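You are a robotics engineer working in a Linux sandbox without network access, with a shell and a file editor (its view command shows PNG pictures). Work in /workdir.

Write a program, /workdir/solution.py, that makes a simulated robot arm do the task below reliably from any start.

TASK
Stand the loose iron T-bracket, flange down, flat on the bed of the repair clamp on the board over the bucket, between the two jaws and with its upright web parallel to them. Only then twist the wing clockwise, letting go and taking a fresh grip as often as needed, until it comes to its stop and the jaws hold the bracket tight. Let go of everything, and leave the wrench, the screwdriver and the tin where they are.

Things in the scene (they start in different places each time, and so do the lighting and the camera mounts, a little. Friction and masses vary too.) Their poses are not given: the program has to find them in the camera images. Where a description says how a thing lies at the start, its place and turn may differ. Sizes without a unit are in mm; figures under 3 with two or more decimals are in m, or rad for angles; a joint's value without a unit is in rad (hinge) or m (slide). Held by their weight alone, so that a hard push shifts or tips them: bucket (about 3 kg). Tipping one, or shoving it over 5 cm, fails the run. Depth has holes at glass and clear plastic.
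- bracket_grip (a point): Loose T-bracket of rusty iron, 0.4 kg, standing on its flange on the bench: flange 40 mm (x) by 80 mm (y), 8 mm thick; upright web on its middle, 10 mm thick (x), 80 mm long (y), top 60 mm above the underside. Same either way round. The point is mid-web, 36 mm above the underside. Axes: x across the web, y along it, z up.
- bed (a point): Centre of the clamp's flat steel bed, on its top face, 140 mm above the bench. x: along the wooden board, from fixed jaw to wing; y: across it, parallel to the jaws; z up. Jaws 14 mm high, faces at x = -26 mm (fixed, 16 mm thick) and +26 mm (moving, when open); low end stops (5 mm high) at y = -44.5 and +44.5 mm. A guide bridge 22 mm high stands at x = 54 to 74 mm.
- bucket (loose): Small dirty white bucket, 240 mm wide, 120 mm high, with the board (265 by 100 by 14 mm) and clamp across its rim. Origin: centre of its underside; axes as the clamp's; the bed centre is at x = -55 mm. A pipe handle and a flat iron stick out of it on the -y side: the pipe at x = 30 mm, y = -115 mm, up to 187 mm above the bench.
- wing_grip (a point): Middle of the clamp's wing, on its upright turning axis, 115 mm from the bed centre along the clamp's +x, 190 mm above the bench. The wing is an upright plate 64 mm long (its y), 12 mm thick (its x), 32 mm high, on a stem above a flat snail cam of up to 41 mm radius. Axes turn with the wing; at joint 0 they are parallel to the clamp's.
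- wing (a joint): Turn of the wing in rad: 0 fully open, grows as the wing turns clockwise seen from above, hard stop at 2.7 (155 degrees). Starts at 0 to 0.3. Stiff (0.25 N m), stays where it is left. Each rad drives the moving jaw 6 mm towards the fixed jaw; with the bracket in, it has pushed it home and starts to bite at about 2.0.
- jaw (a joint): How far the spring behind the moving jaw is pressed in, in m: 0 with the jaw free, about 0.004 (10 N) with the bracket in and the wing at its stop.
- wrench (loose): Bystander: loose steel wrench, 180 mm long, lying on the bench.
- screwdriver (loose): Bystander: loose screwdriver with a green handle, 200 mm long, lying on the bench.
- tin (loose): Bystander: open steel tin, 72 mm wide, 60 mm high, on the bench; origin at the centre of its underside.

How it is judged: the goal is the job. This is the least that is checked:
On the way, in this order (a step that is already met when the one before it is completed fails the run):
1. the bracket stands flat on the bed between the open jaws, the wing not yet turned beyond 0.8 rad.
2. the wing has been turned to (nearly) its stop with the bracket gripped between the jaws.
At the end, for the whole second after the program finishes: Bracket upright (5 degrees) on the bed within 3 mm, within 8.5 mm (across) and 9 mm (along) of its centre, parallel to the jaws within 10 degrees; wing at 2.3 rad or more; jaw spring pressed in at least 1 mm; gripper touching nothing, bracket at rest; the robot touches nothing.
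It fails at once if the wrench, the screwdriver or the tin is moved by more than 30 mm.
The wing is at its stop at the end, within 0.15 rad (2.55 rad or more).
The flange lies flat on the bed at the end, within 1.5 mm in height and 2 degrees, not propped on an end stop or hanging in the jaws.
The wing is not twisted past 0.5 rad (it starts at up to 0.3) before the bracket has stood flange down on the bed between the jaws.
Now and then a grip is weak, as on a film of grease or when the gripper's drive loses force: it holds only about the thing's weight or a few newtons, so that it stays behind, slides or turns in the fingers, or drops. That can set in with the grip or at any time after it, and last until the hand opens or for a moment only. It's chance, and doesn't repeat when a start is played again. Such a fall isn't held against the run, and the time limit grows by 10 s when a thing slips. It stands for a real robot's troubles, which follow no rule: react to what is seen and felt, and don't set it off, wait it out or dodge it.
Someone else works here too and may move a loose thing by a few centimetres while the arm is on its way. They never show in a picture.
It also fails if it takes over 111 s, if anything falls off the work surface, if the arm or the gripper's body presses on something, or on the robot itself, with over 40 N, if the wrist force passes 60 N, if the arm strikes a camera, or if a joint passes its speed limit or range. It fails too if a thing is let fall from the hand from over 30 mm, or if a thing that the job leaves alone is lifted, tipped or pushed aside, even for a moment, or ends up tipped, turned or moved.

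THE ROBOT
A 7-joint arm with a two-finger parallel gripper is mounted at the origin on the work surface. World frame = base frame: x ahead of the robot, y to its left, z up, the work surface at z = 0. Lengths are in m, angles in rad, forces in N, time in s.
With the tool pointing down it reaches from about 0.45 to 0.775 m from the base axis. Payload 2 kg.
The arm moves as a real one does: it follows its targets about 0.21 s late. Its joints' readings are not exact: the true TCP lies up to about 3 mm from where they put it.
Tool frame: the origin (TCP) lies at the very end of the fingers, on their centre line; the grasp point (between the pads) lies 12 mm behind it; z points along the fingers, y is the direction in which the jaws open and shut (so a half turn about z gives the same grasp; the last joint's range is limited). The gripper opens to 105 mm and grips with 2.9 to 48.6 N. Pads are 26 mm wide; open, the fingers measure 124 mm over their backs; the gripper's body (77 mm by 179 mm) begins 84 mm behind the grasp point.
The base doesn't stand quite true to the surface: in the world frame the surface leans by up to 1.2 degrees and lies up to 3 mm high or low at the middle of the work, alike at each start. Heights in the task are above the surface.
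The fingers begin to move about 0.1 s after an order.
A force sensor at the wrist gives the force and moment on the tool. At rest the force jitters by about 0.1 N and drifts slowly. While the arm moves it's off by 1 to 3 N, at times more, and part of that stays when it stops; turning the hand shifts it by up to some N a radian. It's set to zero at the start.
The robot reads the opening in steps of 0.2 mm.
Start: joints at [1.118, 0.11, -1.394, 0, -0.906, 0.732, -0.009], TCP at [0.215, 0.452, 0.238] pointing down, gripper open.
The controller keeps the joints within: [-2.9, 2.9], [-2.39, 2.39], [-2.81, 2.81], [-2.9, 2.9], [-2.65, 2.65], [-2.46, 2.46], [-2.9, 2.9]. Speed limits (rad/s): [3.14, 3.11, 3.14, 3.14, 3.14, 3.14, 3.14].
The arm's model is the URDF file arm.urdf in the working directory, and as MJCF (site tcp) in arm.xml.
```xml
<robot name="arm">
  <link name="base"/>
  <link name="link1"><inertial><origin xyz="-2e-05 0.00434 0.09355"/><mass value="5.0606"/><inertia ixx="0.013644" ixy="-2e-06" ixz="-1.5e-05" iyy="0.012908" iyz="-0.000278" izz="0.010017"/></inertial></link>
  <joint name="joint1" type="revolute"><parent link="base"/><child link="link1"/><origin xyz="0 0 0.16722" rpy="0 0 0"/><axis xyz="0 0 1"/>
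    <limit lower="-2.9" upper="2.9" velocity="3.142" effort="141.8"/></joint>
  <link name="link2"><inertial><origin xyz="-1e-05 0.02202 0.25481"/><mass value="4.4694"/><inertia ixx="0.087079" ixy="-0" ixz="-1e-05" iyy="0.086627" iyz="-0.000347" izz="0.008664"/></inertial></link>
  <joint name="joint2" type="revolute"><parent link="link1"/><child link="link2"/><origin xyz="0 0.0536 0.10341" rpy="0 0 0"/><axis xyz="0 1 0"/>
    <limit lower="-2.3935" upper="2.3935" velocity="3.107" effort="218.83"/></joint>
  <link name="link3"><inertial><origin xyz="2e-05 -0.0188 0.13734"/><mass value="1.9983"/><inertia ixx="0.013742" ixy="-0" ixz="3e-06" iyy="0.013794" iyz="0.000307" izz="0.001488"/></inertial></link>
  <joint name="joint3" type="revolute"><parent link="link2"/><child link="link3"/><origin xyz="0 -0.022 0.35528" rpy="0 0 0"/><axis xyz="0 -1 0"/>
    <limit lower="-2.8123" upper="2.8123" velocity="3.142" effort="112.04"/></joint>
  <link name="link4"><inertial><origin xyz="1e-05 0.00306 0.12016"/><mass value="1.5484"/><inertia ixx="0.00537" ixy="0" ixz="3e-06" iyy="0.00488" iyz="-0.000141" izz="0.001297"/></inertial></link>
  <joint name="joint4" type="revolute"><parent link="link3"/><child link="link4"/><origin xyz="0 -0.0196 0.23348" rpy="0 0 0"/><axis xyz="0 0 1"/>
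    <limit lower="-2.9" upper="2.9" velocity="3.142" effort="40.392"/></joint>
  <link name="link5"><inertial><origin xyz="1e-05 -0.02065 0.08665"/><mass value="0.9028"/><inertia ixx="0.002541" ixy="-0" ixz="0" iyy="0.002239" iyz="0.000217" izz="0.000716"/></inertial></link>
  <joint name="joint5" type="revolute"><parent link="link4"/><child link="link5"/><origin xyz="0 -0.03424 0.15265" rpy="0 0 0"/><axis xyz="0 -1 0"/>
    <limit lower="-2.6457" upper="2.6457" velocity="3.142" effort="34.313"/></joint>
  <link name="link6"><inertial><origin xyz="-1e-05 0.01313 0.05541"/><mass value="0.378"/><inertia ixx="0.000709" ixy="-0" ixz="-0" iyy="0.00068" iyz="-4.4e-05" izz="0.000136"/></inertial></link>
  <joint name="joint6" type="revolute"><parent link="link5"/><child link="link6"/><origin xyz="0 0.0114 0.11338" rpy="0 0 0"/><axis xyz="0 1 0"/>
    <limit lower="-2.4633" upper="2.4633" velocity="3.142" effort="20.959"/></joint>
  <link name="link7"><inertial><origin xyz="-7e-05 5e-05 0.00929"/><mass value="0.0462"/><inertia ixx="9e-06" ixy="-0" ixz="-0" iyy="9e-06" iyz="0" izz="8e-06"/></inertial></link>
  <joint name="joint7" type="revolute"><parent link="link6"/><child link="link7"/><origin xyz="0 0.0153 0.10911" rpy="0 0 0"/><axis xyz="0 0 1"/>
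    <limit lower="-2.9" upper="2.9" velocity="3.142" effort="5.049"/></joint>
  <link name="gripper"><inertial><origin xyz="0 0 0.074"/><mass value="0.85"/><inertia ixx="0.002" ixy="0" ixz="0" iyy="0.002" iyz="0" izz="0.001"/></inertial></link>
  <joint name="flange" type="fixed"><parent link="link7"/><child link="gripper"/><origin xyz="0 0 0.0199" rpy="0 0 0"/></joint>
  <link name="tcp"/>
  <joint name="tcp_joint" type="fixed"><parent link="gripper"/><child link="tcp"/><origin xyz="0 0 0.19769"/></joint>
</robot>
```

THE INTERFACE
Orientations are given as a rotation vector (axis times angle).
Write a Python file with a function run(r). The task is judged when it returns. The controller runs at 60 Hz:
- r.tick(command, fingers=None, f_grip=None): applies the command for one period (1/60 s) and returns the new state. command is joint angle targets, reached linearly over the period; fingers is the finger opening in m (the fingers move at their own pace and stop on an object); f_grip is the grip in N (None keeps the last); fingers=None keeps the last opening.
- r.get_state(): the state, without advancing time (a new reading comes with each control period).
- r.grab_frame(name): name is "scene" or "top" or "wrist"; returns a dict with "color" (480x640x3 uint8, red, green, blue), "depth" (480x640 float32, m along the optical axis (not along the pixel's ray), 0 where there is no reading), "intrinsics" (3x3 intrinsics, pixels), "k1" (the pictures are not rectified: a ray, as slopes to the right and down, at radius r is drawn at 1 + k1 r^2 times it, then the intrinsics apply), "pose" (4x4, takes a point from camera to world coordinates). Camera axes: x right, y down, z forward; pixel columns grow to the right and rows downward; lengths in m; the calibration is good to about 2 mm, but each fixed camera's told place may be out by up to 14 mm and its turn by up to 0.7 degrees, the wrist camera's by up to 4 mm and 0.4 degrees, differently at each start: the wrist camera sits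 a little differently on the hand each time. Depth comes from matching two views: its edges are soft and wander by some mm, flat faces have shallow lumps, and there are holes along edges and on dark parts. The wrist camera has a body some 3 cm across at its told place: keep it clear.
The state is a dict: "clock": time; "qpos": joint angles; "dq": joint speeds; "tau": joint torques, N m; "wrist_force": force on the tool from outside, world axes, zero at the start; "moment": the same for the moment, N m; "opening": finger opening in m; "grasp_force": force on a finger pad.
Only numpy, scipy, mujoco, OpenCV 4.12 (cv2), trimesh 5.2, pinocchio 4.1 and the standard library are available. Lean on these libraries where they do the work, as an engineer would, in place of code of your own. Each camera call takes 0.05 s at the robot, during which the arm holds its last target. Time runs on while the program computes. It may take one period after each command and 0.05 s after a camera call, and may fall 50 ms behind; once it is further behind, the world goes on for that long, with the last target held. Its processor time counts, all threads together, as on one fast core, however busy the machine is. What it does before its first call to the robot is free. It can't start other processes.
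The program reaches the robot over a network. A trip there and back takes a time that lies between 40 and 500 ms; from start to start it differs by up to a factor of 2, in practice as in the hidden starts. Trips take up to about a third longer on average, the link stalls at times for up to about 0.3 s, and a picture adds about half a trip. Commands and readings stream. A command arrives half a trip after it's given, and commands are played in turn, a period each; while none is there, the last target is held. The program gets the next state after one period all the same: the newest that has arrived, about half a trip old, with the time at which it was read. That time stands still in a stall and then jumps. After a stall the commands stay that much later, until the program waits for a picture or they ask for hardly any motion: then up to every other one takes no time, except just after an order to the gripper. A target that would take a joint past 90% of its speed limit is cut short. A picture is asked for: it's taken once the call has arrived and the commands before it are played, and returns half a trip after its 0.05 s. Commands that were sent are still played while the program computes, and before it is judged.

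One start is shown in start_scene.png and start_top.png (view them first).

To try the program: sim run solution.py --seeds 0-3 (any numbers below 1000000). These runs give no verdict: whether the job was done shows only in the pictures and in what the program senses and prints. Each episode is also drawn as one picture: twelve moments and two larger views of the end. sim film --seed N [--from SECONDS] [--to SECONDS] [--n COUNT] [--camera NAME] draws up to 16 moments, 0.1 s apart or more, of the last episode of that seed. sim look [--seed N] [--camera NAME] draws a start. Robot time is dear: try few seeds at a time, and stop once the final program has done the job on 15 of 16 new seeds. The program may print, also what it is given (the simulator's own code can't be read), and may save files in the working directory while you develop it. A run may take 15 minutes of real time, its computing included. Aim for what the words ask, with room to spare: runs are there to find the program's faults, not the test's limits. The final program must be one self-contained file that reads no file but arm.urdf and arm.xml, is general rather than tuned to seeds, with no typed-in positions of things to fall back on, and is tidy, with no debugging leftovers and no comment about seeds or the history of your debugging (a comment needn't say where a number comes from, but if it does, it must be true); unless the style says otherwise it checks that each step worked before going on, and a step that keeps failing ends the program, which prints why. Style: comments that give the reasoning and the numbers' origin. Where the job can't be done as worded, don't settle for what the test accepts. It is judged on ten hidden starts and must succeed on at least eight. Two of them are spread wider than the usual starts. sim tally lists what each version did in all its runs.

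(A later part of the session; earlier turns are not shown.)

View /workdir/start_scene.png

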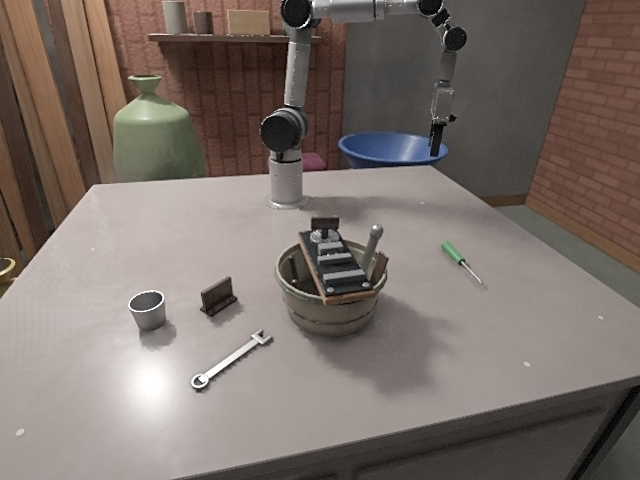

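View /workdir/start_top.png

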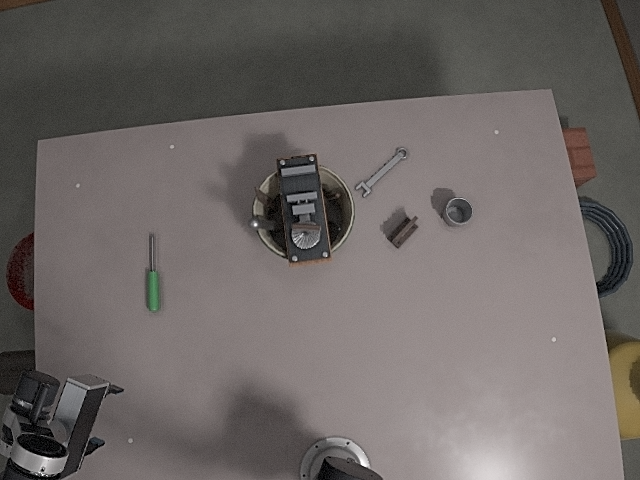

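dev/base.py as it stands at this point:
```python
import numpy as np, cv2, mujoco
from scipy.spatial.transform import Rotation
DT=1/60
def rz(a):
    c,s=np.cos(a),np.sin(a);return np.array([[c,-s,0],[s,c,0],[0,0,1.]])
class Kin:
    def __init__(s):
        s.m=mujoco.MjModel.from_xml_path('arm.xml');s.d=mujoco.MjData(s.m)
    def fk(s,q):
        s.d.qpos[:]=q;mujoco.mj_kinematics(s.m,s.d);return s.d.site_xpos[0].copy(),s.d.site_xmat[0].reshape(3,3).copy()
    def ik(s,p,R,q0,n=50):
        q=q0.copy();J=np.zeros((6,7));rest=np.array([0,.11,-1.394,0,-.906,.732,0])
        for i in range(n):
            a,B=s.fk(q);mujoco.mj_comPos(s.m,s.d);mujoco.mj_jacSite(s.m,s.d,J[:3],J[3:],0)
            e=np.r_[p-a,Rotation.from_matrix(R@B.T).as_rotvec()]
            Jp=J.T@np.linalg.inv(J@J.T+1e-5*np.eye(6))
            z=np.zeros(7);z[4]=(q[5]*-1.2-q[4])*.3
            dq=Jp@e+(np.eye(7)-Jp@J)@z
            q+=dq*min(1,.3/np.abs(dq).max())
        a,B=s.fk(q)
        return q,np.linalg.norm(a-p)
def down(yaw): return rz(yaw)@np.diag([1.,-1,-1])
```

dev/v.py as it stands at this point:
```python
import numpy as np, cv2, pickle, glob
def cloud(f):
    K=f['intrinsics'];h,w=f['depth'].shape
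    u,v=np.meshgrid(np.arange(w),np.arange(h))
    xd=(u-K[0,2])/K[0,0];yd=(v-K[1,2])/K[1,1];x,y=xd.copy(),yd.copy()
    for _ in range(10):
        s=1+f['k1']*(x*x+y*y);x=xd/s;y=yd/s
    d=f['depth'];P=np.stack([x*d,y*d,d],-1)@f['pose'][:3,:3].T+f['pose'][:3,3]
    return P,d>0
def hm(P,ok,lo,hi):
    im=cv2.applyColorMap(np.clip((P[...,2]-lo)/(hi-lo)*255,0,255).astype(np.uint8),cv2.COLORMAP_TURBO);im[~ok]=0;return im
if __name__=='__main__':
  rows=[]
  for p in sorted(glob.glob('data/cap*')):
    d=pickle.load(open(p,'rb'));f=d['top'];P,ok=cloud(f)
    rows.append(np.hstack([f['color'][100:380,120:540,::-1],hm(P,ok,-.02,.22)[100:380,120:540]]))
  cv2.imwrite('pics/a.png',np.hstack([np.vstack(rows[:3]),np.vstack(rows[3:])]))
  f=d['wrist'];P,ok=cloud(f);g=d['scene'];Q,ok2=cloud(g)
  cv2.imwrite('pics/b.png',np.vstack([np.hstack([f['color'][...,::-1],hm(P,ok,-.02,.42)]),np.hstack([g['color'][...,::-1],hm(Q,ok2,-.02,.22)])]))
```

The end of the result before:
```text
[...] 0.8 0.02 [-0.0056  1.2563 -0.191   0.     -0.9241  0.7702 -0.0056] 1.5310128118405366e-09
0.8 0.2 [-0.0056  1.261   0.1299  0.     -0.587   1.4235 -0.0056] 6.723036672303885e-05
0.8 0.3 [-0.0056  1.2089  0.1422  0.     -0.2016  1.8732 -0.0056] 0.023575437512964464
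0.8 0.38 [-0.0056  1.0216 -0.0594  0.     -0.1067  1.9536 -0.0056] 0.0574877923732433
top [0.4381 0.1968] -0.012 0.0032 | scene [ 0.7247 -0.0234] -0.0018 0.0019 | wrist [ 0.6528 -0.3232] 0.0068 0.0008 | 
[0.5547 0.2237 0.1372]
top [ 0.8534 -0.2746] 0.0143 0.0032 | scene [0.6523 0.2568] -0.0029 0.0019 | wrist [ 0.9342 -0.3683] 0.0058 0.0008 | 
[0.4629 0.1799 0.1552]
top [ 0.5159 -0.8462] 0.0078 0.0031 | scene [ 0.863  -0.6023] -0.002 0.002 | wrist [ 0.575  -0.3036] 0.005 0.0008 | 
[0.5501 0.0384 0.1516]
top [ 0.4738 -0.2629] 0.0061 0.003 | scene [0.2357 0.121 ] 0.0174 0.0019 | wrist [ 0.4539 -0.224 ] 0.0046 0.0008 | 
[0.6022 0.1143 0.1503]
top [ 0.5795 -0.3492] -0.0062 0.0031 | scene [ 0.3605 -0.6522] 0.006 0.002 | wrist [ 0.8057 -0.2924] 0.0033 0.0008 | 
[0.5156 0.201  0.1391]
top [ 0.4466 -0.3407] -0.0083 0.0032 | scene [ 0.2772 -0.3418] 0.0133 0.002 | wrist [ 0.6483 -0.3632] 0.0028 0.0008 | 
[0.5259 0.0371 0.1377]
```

```bash
cd /workdir; sed -i 's/z\[4\]=(q\[5\]\*-1.2-q\[4\])\*.3/z[4]=(q[2]*.65-q[4])*.5/' dev/base.py; cat > dev/coarse.py <<'E'
import numpy as np, cv2
from v import cloud
def plane(P,ok):
    m=ok&(abs(P[...,2])<.04)&(P[...,0]>.1)&(P[...,0]<.85)&(abs(P[...,1])<.65);Q=P[m][::7]
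    A=np.c_[Q[:,:2],np.ones(len(Q))];w=np.ones(len(Q),bool)
    for i in range(5):
        c=np.linalg.lstsq(A[w],Q[w,2],rcond=None)[0];e=Q[:,2]-A@c;w=abs(e)<2.5*e[w].std()
    return c
def coarse(f):
    P,ok=cloud(f);c=plane(P,ok);h=P[...,2]-P[...,:2]@c[:2]-c[2]
    work=ok&(P[...,0]>.25)&(P[...,0]<.95)&(abs(P[...,1])<.6)
    m=(work&(h>.125)&(h<.22)).astype(np.uint8)
    m=cv2.morphologyEx(m,cv2.MORPH_CLOSE,np.ones((3,3)))
    m=cv2.morphologyEx(m,cv2.MORPH_OPEN,cv2.getStructuringElement(cv2.MORPH_ELLIPSE,(21,21)))
    n,L,st,_=cv2.connectedComponentsWithStats(m);b=(L==1+st[1:,4].argmax())&ok
    Q=P[b][:,:2];ce=Q.mean(0);ax=np.linalg.svd(Q-ce,full_matrices=False)[2][0]
    if ((Q[h[b]>.165]-ce)@ax).mean()<0: ax=-ax
    col=f['color'].astype(float);g=col.mean(-1);bg=cv2.medianBlur(g.astype(np.uint8),61)
    m=(g<.62*bg)&(col[...,0]>1.15*col[...,1])
    hb=cv2.dilate(np.where(work,h,0).astype(np.float32),np.ones((7,7)))
    m&=(hb>.02)&(hb<.08)&(np.linalg.norm(P[...,:2]-ce,axis=-1)>.15)
    m=cv2.morphologyEx(m.astype(np.uint8),cv2.MORPH_CLOSE,np.ones((3,3)))
    n,L,st,_=cv2.connectedComponentsWithStats(m);b=(L==1+st[1:,4].argmax())&ok
    Q=P[b][:,:2];cb=Q.mean(0);a2=np.linalg.svd(Q-cb,full_matrices=False)[2][0]
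    return ce,np.arctan2(ax[1],ax[0]),cb,np.arctan2(a2[1],a2[0]),np.sort(st[1:,4])[::-1][:3]
if __name__=='__main__':
    import glob,pickle
    for p in sorted(glob.glob('data/cap*')): print(coarse(pickle.load(open(p,'rb'))['top']))
E
python dev/coarse.py
cat > dev/cap2_tail.py <<'E'
import pickle,time
def run(r):
    k=Kin();cloud
    q=r.get_state()['qpos'].copy();top=r.grab_frame('top');ce,ya,cb,yb,_=coarse(top)
    out=dict(top=top,co=(ce,ya,cb,yb),v=[])
    def go(p,yaw,flip=None,T=2.0):
        nonlocal q
        az=np.arctan2(p[1],p[0]);q0=np.array([az,.3,-1.2,0,-.8,.8,0.])
        q1,e=k.ik(np.array(p),down(az+np.pi),q0);q1[6]+=(az+np.pi-yaw+np.pi)%(2*np.pi)-np.pi
        assert abs(q1[6])<2.85
        n=int(T*60)
        for i in range(1,n+1):
            u=i/n;s=r.tick(q+(q1-q)*(10*u**3-15*u**4+6*u**5))
        q=q1
        for i in range(30): s=r.tick(q)
        f=r.grab_frame('wrist');f['state']=r.get_state();f['cmd']=q.copy();out['v'].append(f)
        print(e,(f['state']['qpos']-q).round(4),f['state']['wrist_force'].round(2),f['state']['moment'].round(3))
    def view(c,yaw,z,off,T=2.0): go([*(c+off*np.array([np.cos(yaw),np.sin(yaw)])),z],yaw,T=T)
    view(ce,ya+np.pi/2,.27,.06,2.5)
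    view(ce,ya-np.pi/2,.27,.06,2.5)
    bed=ce-.055*np.array([np.cos(ya),np.sin(ya)])
    view(bed,ya-np.pi/2,.24,0,1)
    az=np.arctan2(cb[1],cb[0]);yb=az+np.pi+(yb-az+np.pi/2)%np.pi-np.pi/2
    view(cb,yb,.26,.05)
    view(cb,yb,.10,.05,1.5)
    view(cb,yb,.08,.0,1)
    pickle.dump(out,open('data/w_%d.pkl'%(time.time_ns()//1000),'wb'))
E
(cat dev/base.py; sed -n 2,8p dev/v.py; sed -e '/^from v/d' -e '/^if __name/,$d' dev/coarse.py; echo "    " ; cat dev/cap2_tail.py) > dev/cap2.py; sed -n 20,36p dev/cap2.py
```

```text
(array([0.55781587, 0.2197235 ]), np.float64(-2.765911715407544), array([ 0.46451362, -0.31580795]), np.float64(2.4510318225037344), array([288,  42,   4], dtype=int32))
(array([0.45233893, 0.17179444]), np.float64(2.8278240237619667), array([ 0.45988379, -0.14840588]), np.float64(-2.305912979662566), array([377,  25,   8], dtype=int32))
(array([0.55031406, 0.03259044]), np.float64(-3.0779418338511166), array([ 0.42770571, -0.21948188]), np.float64(1.38264114844109), array([175,  24,  16], dtype=int32))
(array([0.59858754, 0.10812258]), np.float64(2.7328865027837463), array([ 0.49866995, -0.11651252]), np.float64(1.9287709307299044), array([339,  14,   6], dtype=int32))
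(array([0.51406459, 0.19415874]), np.float64(2.969467777220759), array([ 0.43881718, -0.2902206 ]), np.float64(2.1906900599465056), array([150,  32,  24], dtype=int32))
(array([0.52381772, 0.03190514]), np.float64(2.7878832226140586), array([ 0.48108773, -0.27810806]), np.float64(-2.2291550316701376), array([249,   4,   4], dtype=int32))
        a,B=s.fk(q)
        return q,np.linalg.norm(a-p)
def down(yaw): return rz(yaw)@np.diag([1.,-1,-1])
def cloud(f):
    K=f['intrinsics'];h,w=f['depth'].shape
    u,v=np.meshgrid(np.arange(w),np.arange(h))
    xd=(u-K[0,2])/K[0,0];yd=(v-K[1,2])/K[1,1];x,y=xd.copy(),yd.copy()
    for _ in range(10):
        s=1+f['k1']*(x*x+y*y);x=xd/s;y=yd/s
    d=f['depth'];P=np.stack([x*d,y*d,d],-1)@f['pose'][:3,:3].T+f['pose'][:3,3]
import numpy as np, cv2
def plane(P,ok):
    m=ok&(abs(P[...,2])<.04)&(P[...,0]>.1)&(P[...,0]<.85)&(abs(P[...,1])<.65);Q=P[m][::7]
    A=np.c_[Q[:,:2],np.ones(len(Q))];w=np.ones(len(Q),bool)
    for i in range(5):
        c=np.linalg.lstsq(A[w],Q[w,2],rcond=None)[0];e=Q[:,2]-A@c;w=abs(e)<2.5*e[w].std()
    return c
```

```bash
cd /workdir; (cat dev/base.py; sed -n 2,9p dev/v.py; sed -e '/^from v/d' -e '/^if __name/,$d' dev/coarse.py; cat dev/cap2_tail.py) > dev/cap2.py; sim run dev/cap2.py --seeds 0-2
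cat > dev/v2.py <<'E'
from v import *
import sys
d=pickle.load(open(sorted(glob.glob('data/w_*'))[int(sys.argv[1])],'rb'))
rows=[]
for i,f in enumerate(d['v']):
    P,ok=cloud(f);rows.append(np.hstack([f['color'][:340,:,::-1],hm(P,ok,*((.11,.21) if i<3 else (-.01,.07)))[:340]]))
cv2.imwrite('pics/a.png',np.vstack(rows[:3]));cv2.imwrite('pics/b.png',np.vstack(rows[3:]))
E
python dev/v2.py 0
```

View /workdir/pics/a.png

View /workdir/pics/b.png

```text
seed 0: ran (18.53 s)
  peaks (forces smoothed over 0.04 s; joint_speed as a share of its limit): {'wrist_N': 0.62, 'joint_speed': 0.77}
  printed:
    6.280753146391884e-16 [ 0.0002 -0.     -0.      0.0001 -0.      0.      0.    ] [-0.33  0.22 -0.19] [ 0.013  0.014 -0.006]
    3.764949453935611e-16 [-0.0001 -0.     -0.      0.0001 -0.      0.     -0.0001] [-1.33 -7.26 -0.05] [-0.243  0.022  0.067]
    6.810021516914953e-16 [ 0.0003 -0.0001  0.0001  0.0001  0.0001  0.      0.    ] [-1.39 -7.3   0.09] [-0.233  0.043  0.069]
    2.486410087150353e-16 [0.0001 0.0001 0.0001 0.0001 0.     0.     0.    ] [ 1.49 -6.48 -0.12] [-0.207 -0.054  0.067]
    2.1454198182196698e-14 [-0.     -0.0002  0.0001  0.0001  0.     -0.     -0.    ] [ 1.32 -6.7  -0.06] [-0.205 -0.052  0.072]
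    1.4316402851681493e-14 [ 0.0001 -0.0001 -0.      0.0001 -0.     -0.0003 -0.    ] [ 1.46 -6.51 -0.08] [-0.206 -0.044  0.068]
seed 1: ran (17.43 s)
  peaks (forces smoothed over 0.04 s; joint_speed as a share of its limit): {'wrist_N': 0.81, 'joint_speed': 0.78}
  printed:
    6.826968921430001e-16 [ 0.0002 -0.0001 -0.      0.0001 -0.     -0.      0.    ] [ 1.01  1.97 -0.18] [ 0.007 -0.017  0.019]
    6.843874359417885e-16 [-0.0001  0.0001  0.0001  0.0001  0.0001  0.0001 -0.0002] [-3.78  2.33  0.02] [0.034 0.025 0.064]
    2.9893669801409083e-16 [ 0.0002 -0.0003 -0.0001  0.0001 -0.0001 -0.      0.    ] [-4.14  2.37  0.14] [0.028 0.018 0.064]
    1.2412670766236366e-16 [0.0004 0.0002 0.0002 0.0001 0.0002 0.0002 0.    ] [-3.49  1.06 -0.13] [0.021 0.018 0.045]
    1.1074161633404e-14 [-0.     -0.0001  0.0001  0.0001  0.      0.      0.    ] [-3.77  1.24 -0.  ] [0.02  0.026 0.037]
    3.823450175282962e-15 [ 0.     -0.0002 -0.0001  0.0001 -0.0001 -0.     -0.    ] [-4.13  1.07 -0.1 ] [0.02  0.023 0.046]
seed 2: ran (18.93 s, 0.05 s of it while the program computed)
  peaks (forces smoothed over 0.04 s; joint_speed as a share of its limit): {'wrist_N': 0.61, 'joint_speed': 0.9}; upsets: ['bracket was moved 19 mm at 14.0 s']
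  printed:
    1.2719202621569003e-16 [ 0.0001  0.      0.      0.0001  0.     -0.      0.    ] [0.11 0.03 0.08] [-0.002  0.004 -0.003]
    5.438959822042073e-16 [-0.     -0.0001 -0.0002  0.0001 -0.0002  0.     -0.0001] [-1.88  0.54  0.06] [ 0.016 -0.016 -0.001]
    1.3597399555105182e-16 [ 0.0004 -0.0001  0.      0.      0.      0.0001  0.0001] [-1.78  0.51 -0.01] [ 0.014 -0.022  0.002]
    2.603703785810335e-16 [ 0.0002  0.0003  0.      0.0001  0.     -0.      0.0001] [-0.03 -0.3   0.01] [-0.006  0.007  0.013]
    3.6099367294429004e-14 [ 0.     -0.0001  0.      0.0001  0.      0.     -0.    ] [-0.37 -0.14  0.03] [-0.007  0.01  -0.001]
    2.8826276601020354e-14 [-0.0001 -0.0001 -0.      0.0001 -0.      0.      0.    ] [-0.34 -0.47 -0.22] [-0.001  0.005  0.004]
seed 0 drawn, picture: /workdir/pics/film_9_0.png
seed 1 drawn, picture: /workdir/pics/film_9_1.png
seed 2 drawn, picture: /workdir/pics/film_9_2.png
3 run
```

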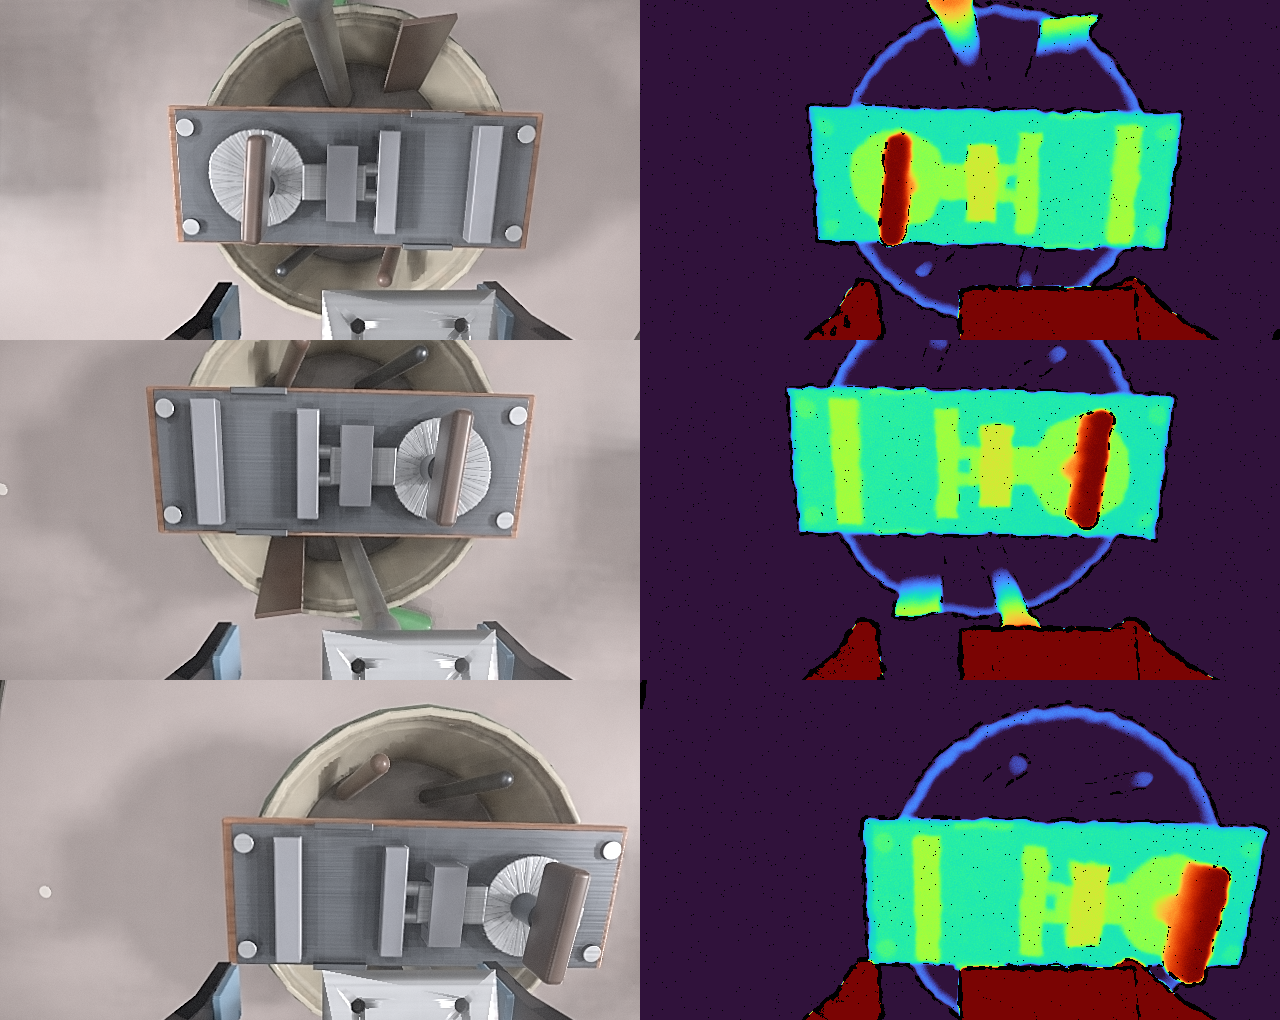

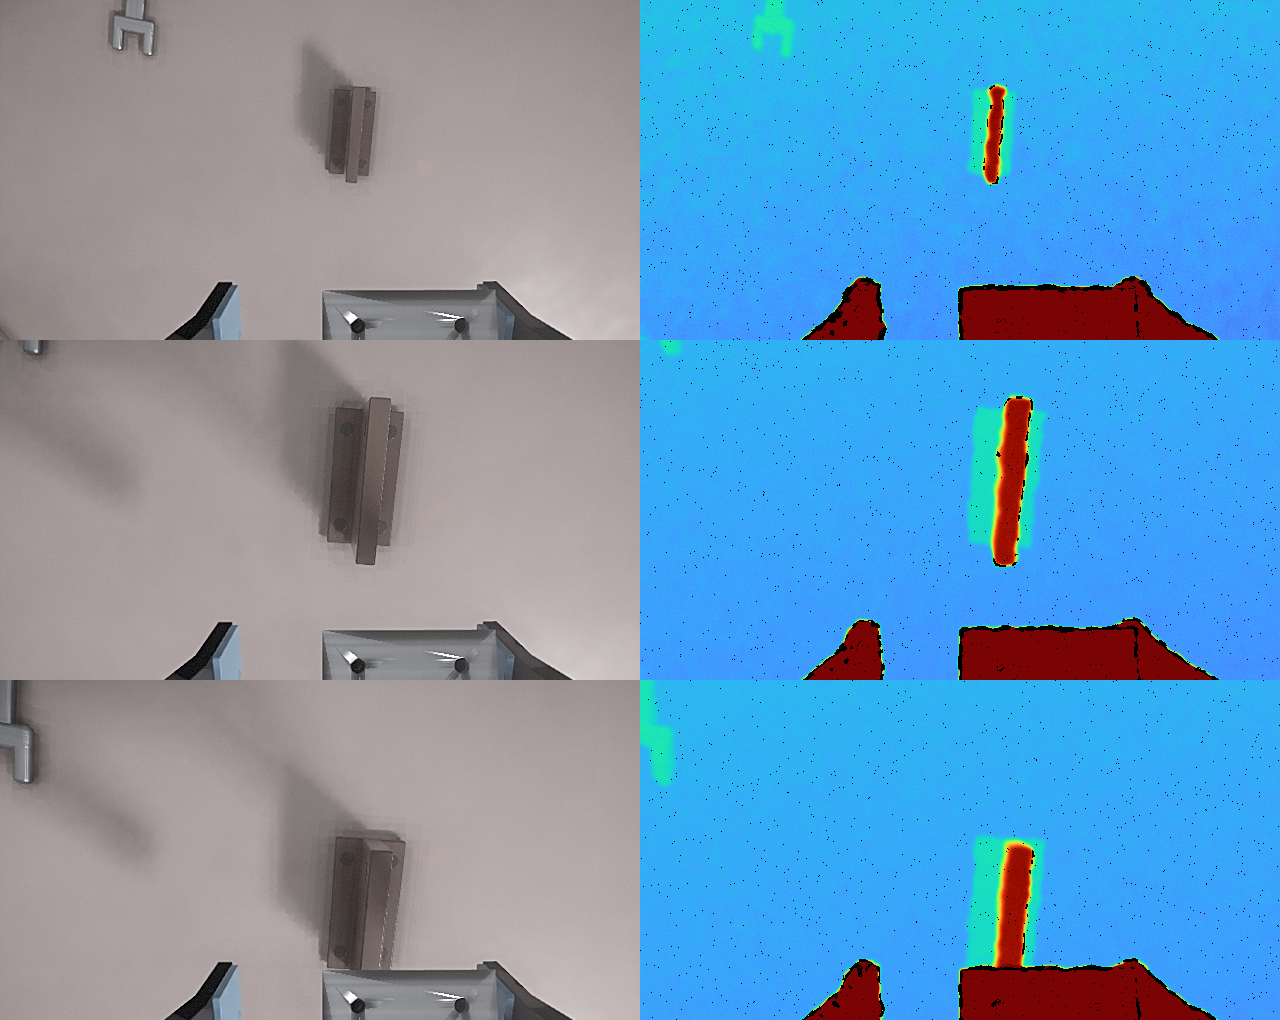

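```bash
cd /workdir; cat > dev/o.py <<'E'
from v import *
from base import rz
from scipy.optimize import least_squares
from scipy.special import expit
np.set_printoptions(precision=4,suppress=True,linewidth=150)
def proj(f,P):
    c=(P-f['pose'][:3,3])@f['pose'][:3,:3];x=c[...,:2]/c[...,2:];x=x*(1+f['k1']*(x*x).sum(-1,keepdims=True));K=f['intrinsics']
    return x*[K[0,0],K[1,1]]+K[:2,2]
def box(x,y,x0,x1,hy,s): return expit((x-x0)/s)*expit((x1-x)/s)*expit((hy-abs(y))/s)
def model(x,y,s):
    return -.02+.02*box(x,y,-.0775,.1875,.05,s)+.014*box(x,y,-.042,-.026,.042,s)+.022*box(x,y,.054,.074,.025,s)
ims=[];acc=[]
for p in sorted(glob.glob('data/w_*')):
  d=pickle.load(open(p,'rb'));ce,ya=d['co'][:2]
  for f in d['v'][:3]:
    P,ok=cloud(f);b=np.r_[ce-.055*np.array([np.cos(ya),np.sin(ya)]),.14]
    ok&=P[...,2]<.22
    L=(P[ok]-b)@rz(ya);m=(abs(L[:,0])<.02)&(abs(L[:,1])<.03);z=np.median(L[m,2]);b[2]+=z;L[:,2]-=z
    m=(abs(L[:,0]-.055)<.13)&(abs(L[:,1])<.05)&(abs(L[:,2])<.005);Q=L[m];A=np.c_[Q[:,:2],np.ones(len(Q))];w=np.ones(len(Q),bool)
    for i in range(5):
        c=np.linalg.lstsq(A[w],Q[w,2],rcond=None)[0];e=Q[:,2]-A@c;w=abs(e)<2*e[w].std()
    from scipy.spatial.transform import Rotation as Ro
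    R=rz(ya)@Ro.from_rotvec([c[1],-c[0],0]).as_matrix();b[2]+=c[2]
    L=(P[ok]-b)@R
    # slide points below the board up their rays
    cam=(f['pose'][:3,3]-b)@R;t=(cam[2]+.005)/(cam[2]-L[:,2]);low=L[:,2]<-.005;L[low,:2]=(cam+(L-cam)*t[:,None])[low,:2];L[:,2]=np.maximum(L[:,2],-.02)
    Q=L[(abs(L[:,0]-.055)<.16)&(abs(L[:,1])<.08)][::3];x=np.zeros(3)
    for s in (.004,.0008):
        def res(x):
            l=(Q-[x[0],x[1],0])@rz(x[2]);return model(l[:,0],l[:,1],s)-Q[:,2]
        x=least_squares(res,x,loss='soft_l1',f_scale=.003,x_scale=[1,1,10]).x
    b=b+R@[x[0],x[1],0];R=R@rz(x[2]);print(b,np.arctan2(R[1,0],R[0,0]),R[:,2])
    gx,gy=np.meshgrid(np.arange(-.09,.2,.00025),np.arange(.06,-.06,-.00025))
    uv=proj(f,np.stack([gx,gy,0*gx+.003],-1)@R.T+b).astype(np.float32);ims.append(cv2.remap(f['color'][...,::-1].copy(),uv[...,0],uv[...,1],cv2.INTER_CUBIC))
    acc.append((P[ok]-b)@R)
    # screws
    out=[]
    for sx in(-.066,.176):
      for sy in(-.036,.036):
        m=(abs(gx-sx)<.011)&(abs(gy-sy)<.009);g=ims[-1].mean(-1);th=(np.percentile(g[m],20)+np.percentile(g[m],90))/2
        k=cv2.morphologyEx((m&(g>th)).astype(np.uint8),cv2.MORPH_OPEN,np.ones((15,15)))>0;out+=[gx[k].mean(),gy[k].mean()]
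    print('    ',np.array(out)*1000)
A=np.vstack(acc);A=A[(A[:,0]>-.09)&(A[:,0]<.2)&(abs(A[:,1])<.06)]
from scipy.stats import binned_statistic_2d as bs
H=bs(-A[:,1],A[:,0],A[:,2],'median',bins=[np.arange(-.06,.0601,.001),np.arange(-.09,.2001,.001)])[0]
h=cv2.resize(cv2.applyColorMap(np.clip(np.nan_to_num(H+.01)/.04*255,0,255).astype(np.uint8),cv2.COLORMAP_TURBO),ims[0].shape[1::-1],interpolation=0)
o=np.vstack([ims[0],ims[4],h]);cv2.imwrite('pics/a.png',o)
for y in (60,30): print([(i-90,round(H[y,i]*1000,1)) for i in range(0,290,2) if H[y,i]==H[y,i]].__repr__().replace('np.float64',''))
for x in (-34,0,30,64): print(x,(H[:,x+90]*1000).round().astype(int))
W=A[A[:,2]>.06];print(np.percentile(W[:,2],[50,90,99]))
E
python dev/o.py
```

View /workdir/pics/a.png

```text
[0.6195 0.2194 0.1455] -2.784624067509603 [-0.0131  0.0106  0.9999]
     [-67.6051 -35.6655 -67.6152  35.2444 177.5623 -35.3762 177.6071  35.3102]
[0.6219 0.227  0.146 ] -2.7836944297692274 [-0.0169  0.0071  0.9998]
     [-67.0606 -34.8892 -66.8483  35.6272 177.8105 -35.0296 177.9099  35.8198]
[0.6223 0.2271 0.1456] -2.784669914566008 [-0.0158  0.0062  0.9999]
     [-61.4562 -34.3314 -61.4204  35.6129 172.2705 -34.0292 172.0404  35.8464]
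[0.5007 0.148  0.1422] 2.81097605156865 [-0.0174  0.008   0.9998]
     [-67.6681 -35.5815 -67.8606  35.9522 177.252  -35.8839 177.163   36.0659]
[0.5002 0.157  0.142 ] 2.806655655525159 [-0.0115  0.0078  0.9999]
     [-67.0613 -35.2566 -67.7667  36.327  177.6754 -34.8561 177.6868  36.0119]
[0.5007 0.1573 0.142 ] 2.80566690184885 [-0.012   0.0043  0.9999]
     [-61.6554 -35.1215 -63.7955  35.78   178.514  -35.2328 176.1067  34.8558]
[0.6444 0.088  0.1465] 2.752717633868763 [-0.0084  0.0065  0.9999]
     [-67.8131 -35.4971 -68.0077  35.7793 177.1893 -35.4203 177.0811  35.3466]
[0.646  0.095  0.1472] 2.7519552391851914 [-0.0204  0.0088  0.9998]
     [-67.3745 -35.0562 -67.7711  35.913  177.6269 -34.8748 177.6576  36.024 ]
[0.646  0.0947 0.1467] 2.7516138417953093 [-0.0207  0.0068  0.9998]
     [-61.7429 -34.7407 -65.2126  35.1157 178.1934 -35.1001 173.3631  34.6444]
[(-88, (-31.8)), (-82, (-32.8)), (-80, (-16.8)), (-78, (-14.6)), (-76, (-9.5)), (-74, (-6.3)), (-72, (-4.0)), (-70, (-1.6)), (-68, (-0.5)), (-66, (0.1)), (-64, (0.2)), (-62, (0.3)), (-60, (0.1)), (-58, (-0.3)), (-56, (-0.0)), (-54, (0.1)), (-52, (0.1)), (-50, (-0.1)), (-48, (0.4)), (-46, (1.6)), (-44, (5.0)), (-42, (10.5)), (-40, (13.7)), (-38, (13.9)), (-36, (14.1)), (-34, (13.8)), (-32, (14.0)), (-30, (14.1)), (-28, (14.0)), (-26, (4.7)), (-24, (-0.2)), (-22, (-0.0)), (-20, (0.2)), (-18, (0.1)), (-16, (0.2)), (-14, (0.1)), (-12, (-0.1)), (-10, (0.0)), (-8, (-0.1)), (-6, (-0.1)), (-4, (-0.0)), (-2, (-0.5)), (0, (-0.6)), (2, (-0.1)), (4, (-0.1)), (6, (0.1)), (8, (0.0)), (10, (-0.4)), (12, (0.1)), (14, (-0.0)), (16, (-0.5)), (18, (-0.1)), (20, (-0.1)), (22, (0.1)), (24, (3.6)), (26, (11.3)), (28, (13.3)), (30, (13.4)), (32, (13.3)), (34, (13.6)), (36, (13.6)), (38, (12.1)), (40, (3.7)), (42, (0.9)), (44, (0.5)), (46, (3.1)), (48, (11.7)), (50, (13.5)), (52, (14.6)), (54, (19.7)), (56, (22.3)), (58, (22.1)), (60, (22.0)), (62, (21.8)), (64, (22.1)), (66, (22.1)), (68, (21.9)), (70, (22.0)), (72, (21.8)), (74,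 (18.4)), (76, (14.6)), (78, (14.1)), (80, (13.7)), (82, (13.6)), (84, (13.3)), (86, (13.3)), (88, (13.3)), (90, (13.5)), (92, (13.0)), (94, (13.2)), (96, (12.8)), (98, (12.9)), (100, (13.2)), (102, (13.3)), (104, (13.9)), (106, (30.4)), (108, (47.7)), (110, (63.0)), (112, (65.4)), (114, (65.8)), (116, (65.5)), (118, (64.0)), (120, (59.4)), (122, (58.1)), (124, (49.8)), (126, (40.4)), (128, (29.5)), (130, (24.1)), (132, (16.7)), (134, (13.8)), (136, (13.2)), (138, (13.5)), (140, (13.0)), (142, (13.2)), (144, (13.1)), (146, (13.3)), (148, (13.0)), (150, (13.0)), (152, (11.7)), (154, (7.7)), (156, (5.5)), (158, (2.1)), (160, (-0.1)), (162, (0.1)), (164, (-0.2)), (166, (0.3)), (168, (-0.0)), (170, (0.1)), (172, (0.2)), (174, (0.2)), (176, (0.1)), (178, (-0.5)), (180, (-1.7)), (182, (-4.1)), (184, (-7.1)), (186, (-10.0)), (188, (-13.5)), (194, (-21.0)), (196, (-27.4))]
[(-90, (-35.8)), (-82, (-21.3)), (-80, (-19.2)), (-78, (-14.2)), (-76, (-9.0)), (-74, (-6.4)), (-72, (-4.7)), (-70, (-2.3)), (-68, (0.2)), (-66, (1.0)), (-64, (1.8)), (-62, (2.6)), (-60, (1.9)), (-58, (1.2)), (-56, (-0.1)), (-54, (0.1)), (-52, (-0.2)), (-50, (-0.2)), (-48, (0.4)), (-46, (1.9)), (-44, (5.1)), (-42, (11.3)), (-40, (14.1)), (-38, (13.8)), (-36, (13.9)), (-34, (13.7)), (-32, (13.9)), (-30, (13.9)), (-28, (13.6)), (-26, (5.5)), (-24, (-0.0)), (-22, (0.2)), (-20, (0.2)), (-18, (-0.1)), (-16, (-0.1)), (-14, (0.5)), (-12, (0.4)), (-10, (-0.1)), (-8, (0.0)), (-6, (-0.6)), (-4, (0.3)), (-2, (-0.1)), (0, (-0.1)), (2, (-0.4)), (4, (-0.3)), (6, (0.0)), (8, (-0.1)), (10, (-0.0)), (12, (0.2)), (14, (0.1)), (16, (0.2)), (18, (0.0)), (20, (-0.2)), (22, (0.6)), (24, (4.6)), (26, (11.0)), (28, (13.3)), (30, (13.3)), (32, (13.3)), (34, (13.4)), (36, (12.9)), (38, (12.1)), (40, (4.9)), (42, (0.8)), (44, (0.0)), (46, (-0.0)), (48, (0.5)), (50, (-0.1)), (52, (0.4)), (54, (0.7)), (56, (0.2)), (58, (0.1)), (60, (0.1)), (62, (0.1)), (64, (0.1)), (66, (0.2)), (68, (0.0)), (70, (0.2)), (72, (0.4)), (74, (0.3)), (76,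 (-0.1)), (78, (-0.1)), (80, (-0.1)), (82, (0.0)), (84, (0.0)), (86, (0.4)), (88, (0.2)), (90, (-0.2)), (92, (-0.2)), (94, (-0.1)), (96, (0.2)), (98, (0.3)), (100, (-0.1)), (102, (0.4)), (104, (2.7)), (106, (7.8)), (108, (10.2)), (110, (45.2)), (112, (47.0)), (114, (51.6)), (116, (29.7)), (118, (62.1)), (120, (14.5)), (122, (15.8)), (124, (37.7)), (126, (30.0)), (128, (27.6)), (130, (17.3)), (132, (23.6)), (134, (5.7)), (136, (6.1)), (138, (4.9)), (140, (0.7)), (142, (0.7)), (144, (0.2)), (146, (0.0)), (148, (0.1)), (150, (-0.2)), (152, (-0.4)), (154, (-0.0)), (156, (0.3)), (158, (0.2)), (160, (-0.5)), (162, (0.3)), (164, (0.2)), (166, (0.4)), (168, (0.8)), (170, (1.9)), (172, (1.0)), (174, (1.8)), (176, (1.4)), (178, (-1.2)), (180, (-2.6)), (182, (-4.3)), (184, (-7.0)), (186, (-8.5)), (190, (-16.5))]
-34 [-61 -63 -58 -67 -73 -76 -82 -25 -80 -74  -9  -7  -4  -2   0   0   0   0   1   6  11  13  14  14  14  14  14  14  14  14  14  14  14  14  14  14  14
  14  14  14  14  15  14  14  14  14  14  14  14  14  14  14  14  14  14  14  14  14  14  14  14  14  14  14  14  14  14  14  14  14  14  14  14  14
  14  14  13  14  14  14  14  14  14  14  14  14  14  14  14  14  14  14  14  14  14  14  14  14  13  11   8   4   1   0   0  -1  -2  -4  -7 -12 -15
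 -19 -23 -66 -32 -41 -50 -56 -58 -58]
0 [                -112                 -114                  -93                 -114                 -112                 -113                 -113
                 -113                 -113                  -11                   -4                    3                    4                    3
                    2                    3                    1                    0                    0                    0                    0
                    0                    0                    0                    0                    0                    0                    0
                    0                    0                    0                    0                    0                    0                    0
                    0                    0                    0                    0                    0                    0                    0
                    0                    0                    0                    0                    0                    0                    0
                    0                    0                    0                    0                    0                   -1                    0
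                    0                    0                    0                    0                   -1                   -1                    0
                    0                    0                    0                    0                    0                    0                    0
                    0                    0                    0                    0                    0                    0                    0
                    0                    0                    0                    0                    0                    0                    0
                    0                    0                    0                    0                    0                    0                    0
                    1                    0                    0                    0                    0                    0                    0
                    0                    0                    0                    0                    1                    1                    3
                    4                    3                    3                   -1                  -10                  -10                  -20
                  -27                  -35 -9223372036854775808 -9223372036854775808                 -108                 -111                 -106
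                 -112]
30 [                -113                 -114                 -113                 -114                 -112                 -113                 -114
                 -112                 -113                  -20                  -18                   -7                   -5                   -2
                   -1                   -1                    0                    0                    0                    0                    0
                    1                    1                    5                    9                   12                   13                   13
                   13                   13                   13                   13                   13                   14                   13
                   14                   13                   14                   14                   13                   14                   14
                   13                   13                   13                   14                   13                   14                   14
                   14                   14                   14                   14                   14                   14                   13
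                   14                   13                   14                   14                   13                   14                   13
                   13                   13                   13                   13                   13                   13                   13
                   13                   13                   13                   13                   14                   13                   14
                   14                   13                   13                   14                   14                   14                   14
                   14                   13                   14                   14                   14                   14                   14
                   13                   13                   11                   11                    5                    3                    1
                    0                    0                    0                    0                    0                    0                    0
                    0                   -2                   -3                   -9                  -14                  -26                  -35
                  -33 -9223372036854775808                  -85                  -77                 -107 -9223372036854775808                 -112
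                 -112]
64 [                -113                 -114                 -113                 -114                 -114                  -74                 -113
                 -113                 -113                 -113                  -16                   -9                   -4                   -1
                   -1                    0                    0                    0                    0                    0                    0
                    0                    0                    0                    0                    0                    0                    0
                    0                    0                    0                    1                    1                    6                   15
                   21                   21                   21                   22                   22                   22                   22
                   22                   22                   22                   22                   22                   22                   22
                   22                   22                   22                   22                   22                   22                   22
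                   22                   22                   22                   22                   22                   22                   22
                   22                   22                   22                   22                   22                   22                   22
                   22                   22                   22                   22                   22                   22                   22
                   22                   22                   22                   22                   21                   21                   20
                   19                   14                    9                    4                    1                    0                    0
                    0                    0                    0                    0                    0                    0                    0
                    0                    0                    0                    0                    0                    0                    0
                   -2                   -1                   -5                   -8                  -10                  -15                  -21
                  -21                  -18                  -45 -9223372036854775808                  -88                  -77                  -93
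                  -89]
[0.0649 0.0662 0.0673]
/workdir/dev/o.py:49: RuntimeWarning: invalid value encountered in cast
  for x in (-34,0,30,64): print(x,(H[:,x+90]*1000).round().astype(int))
```

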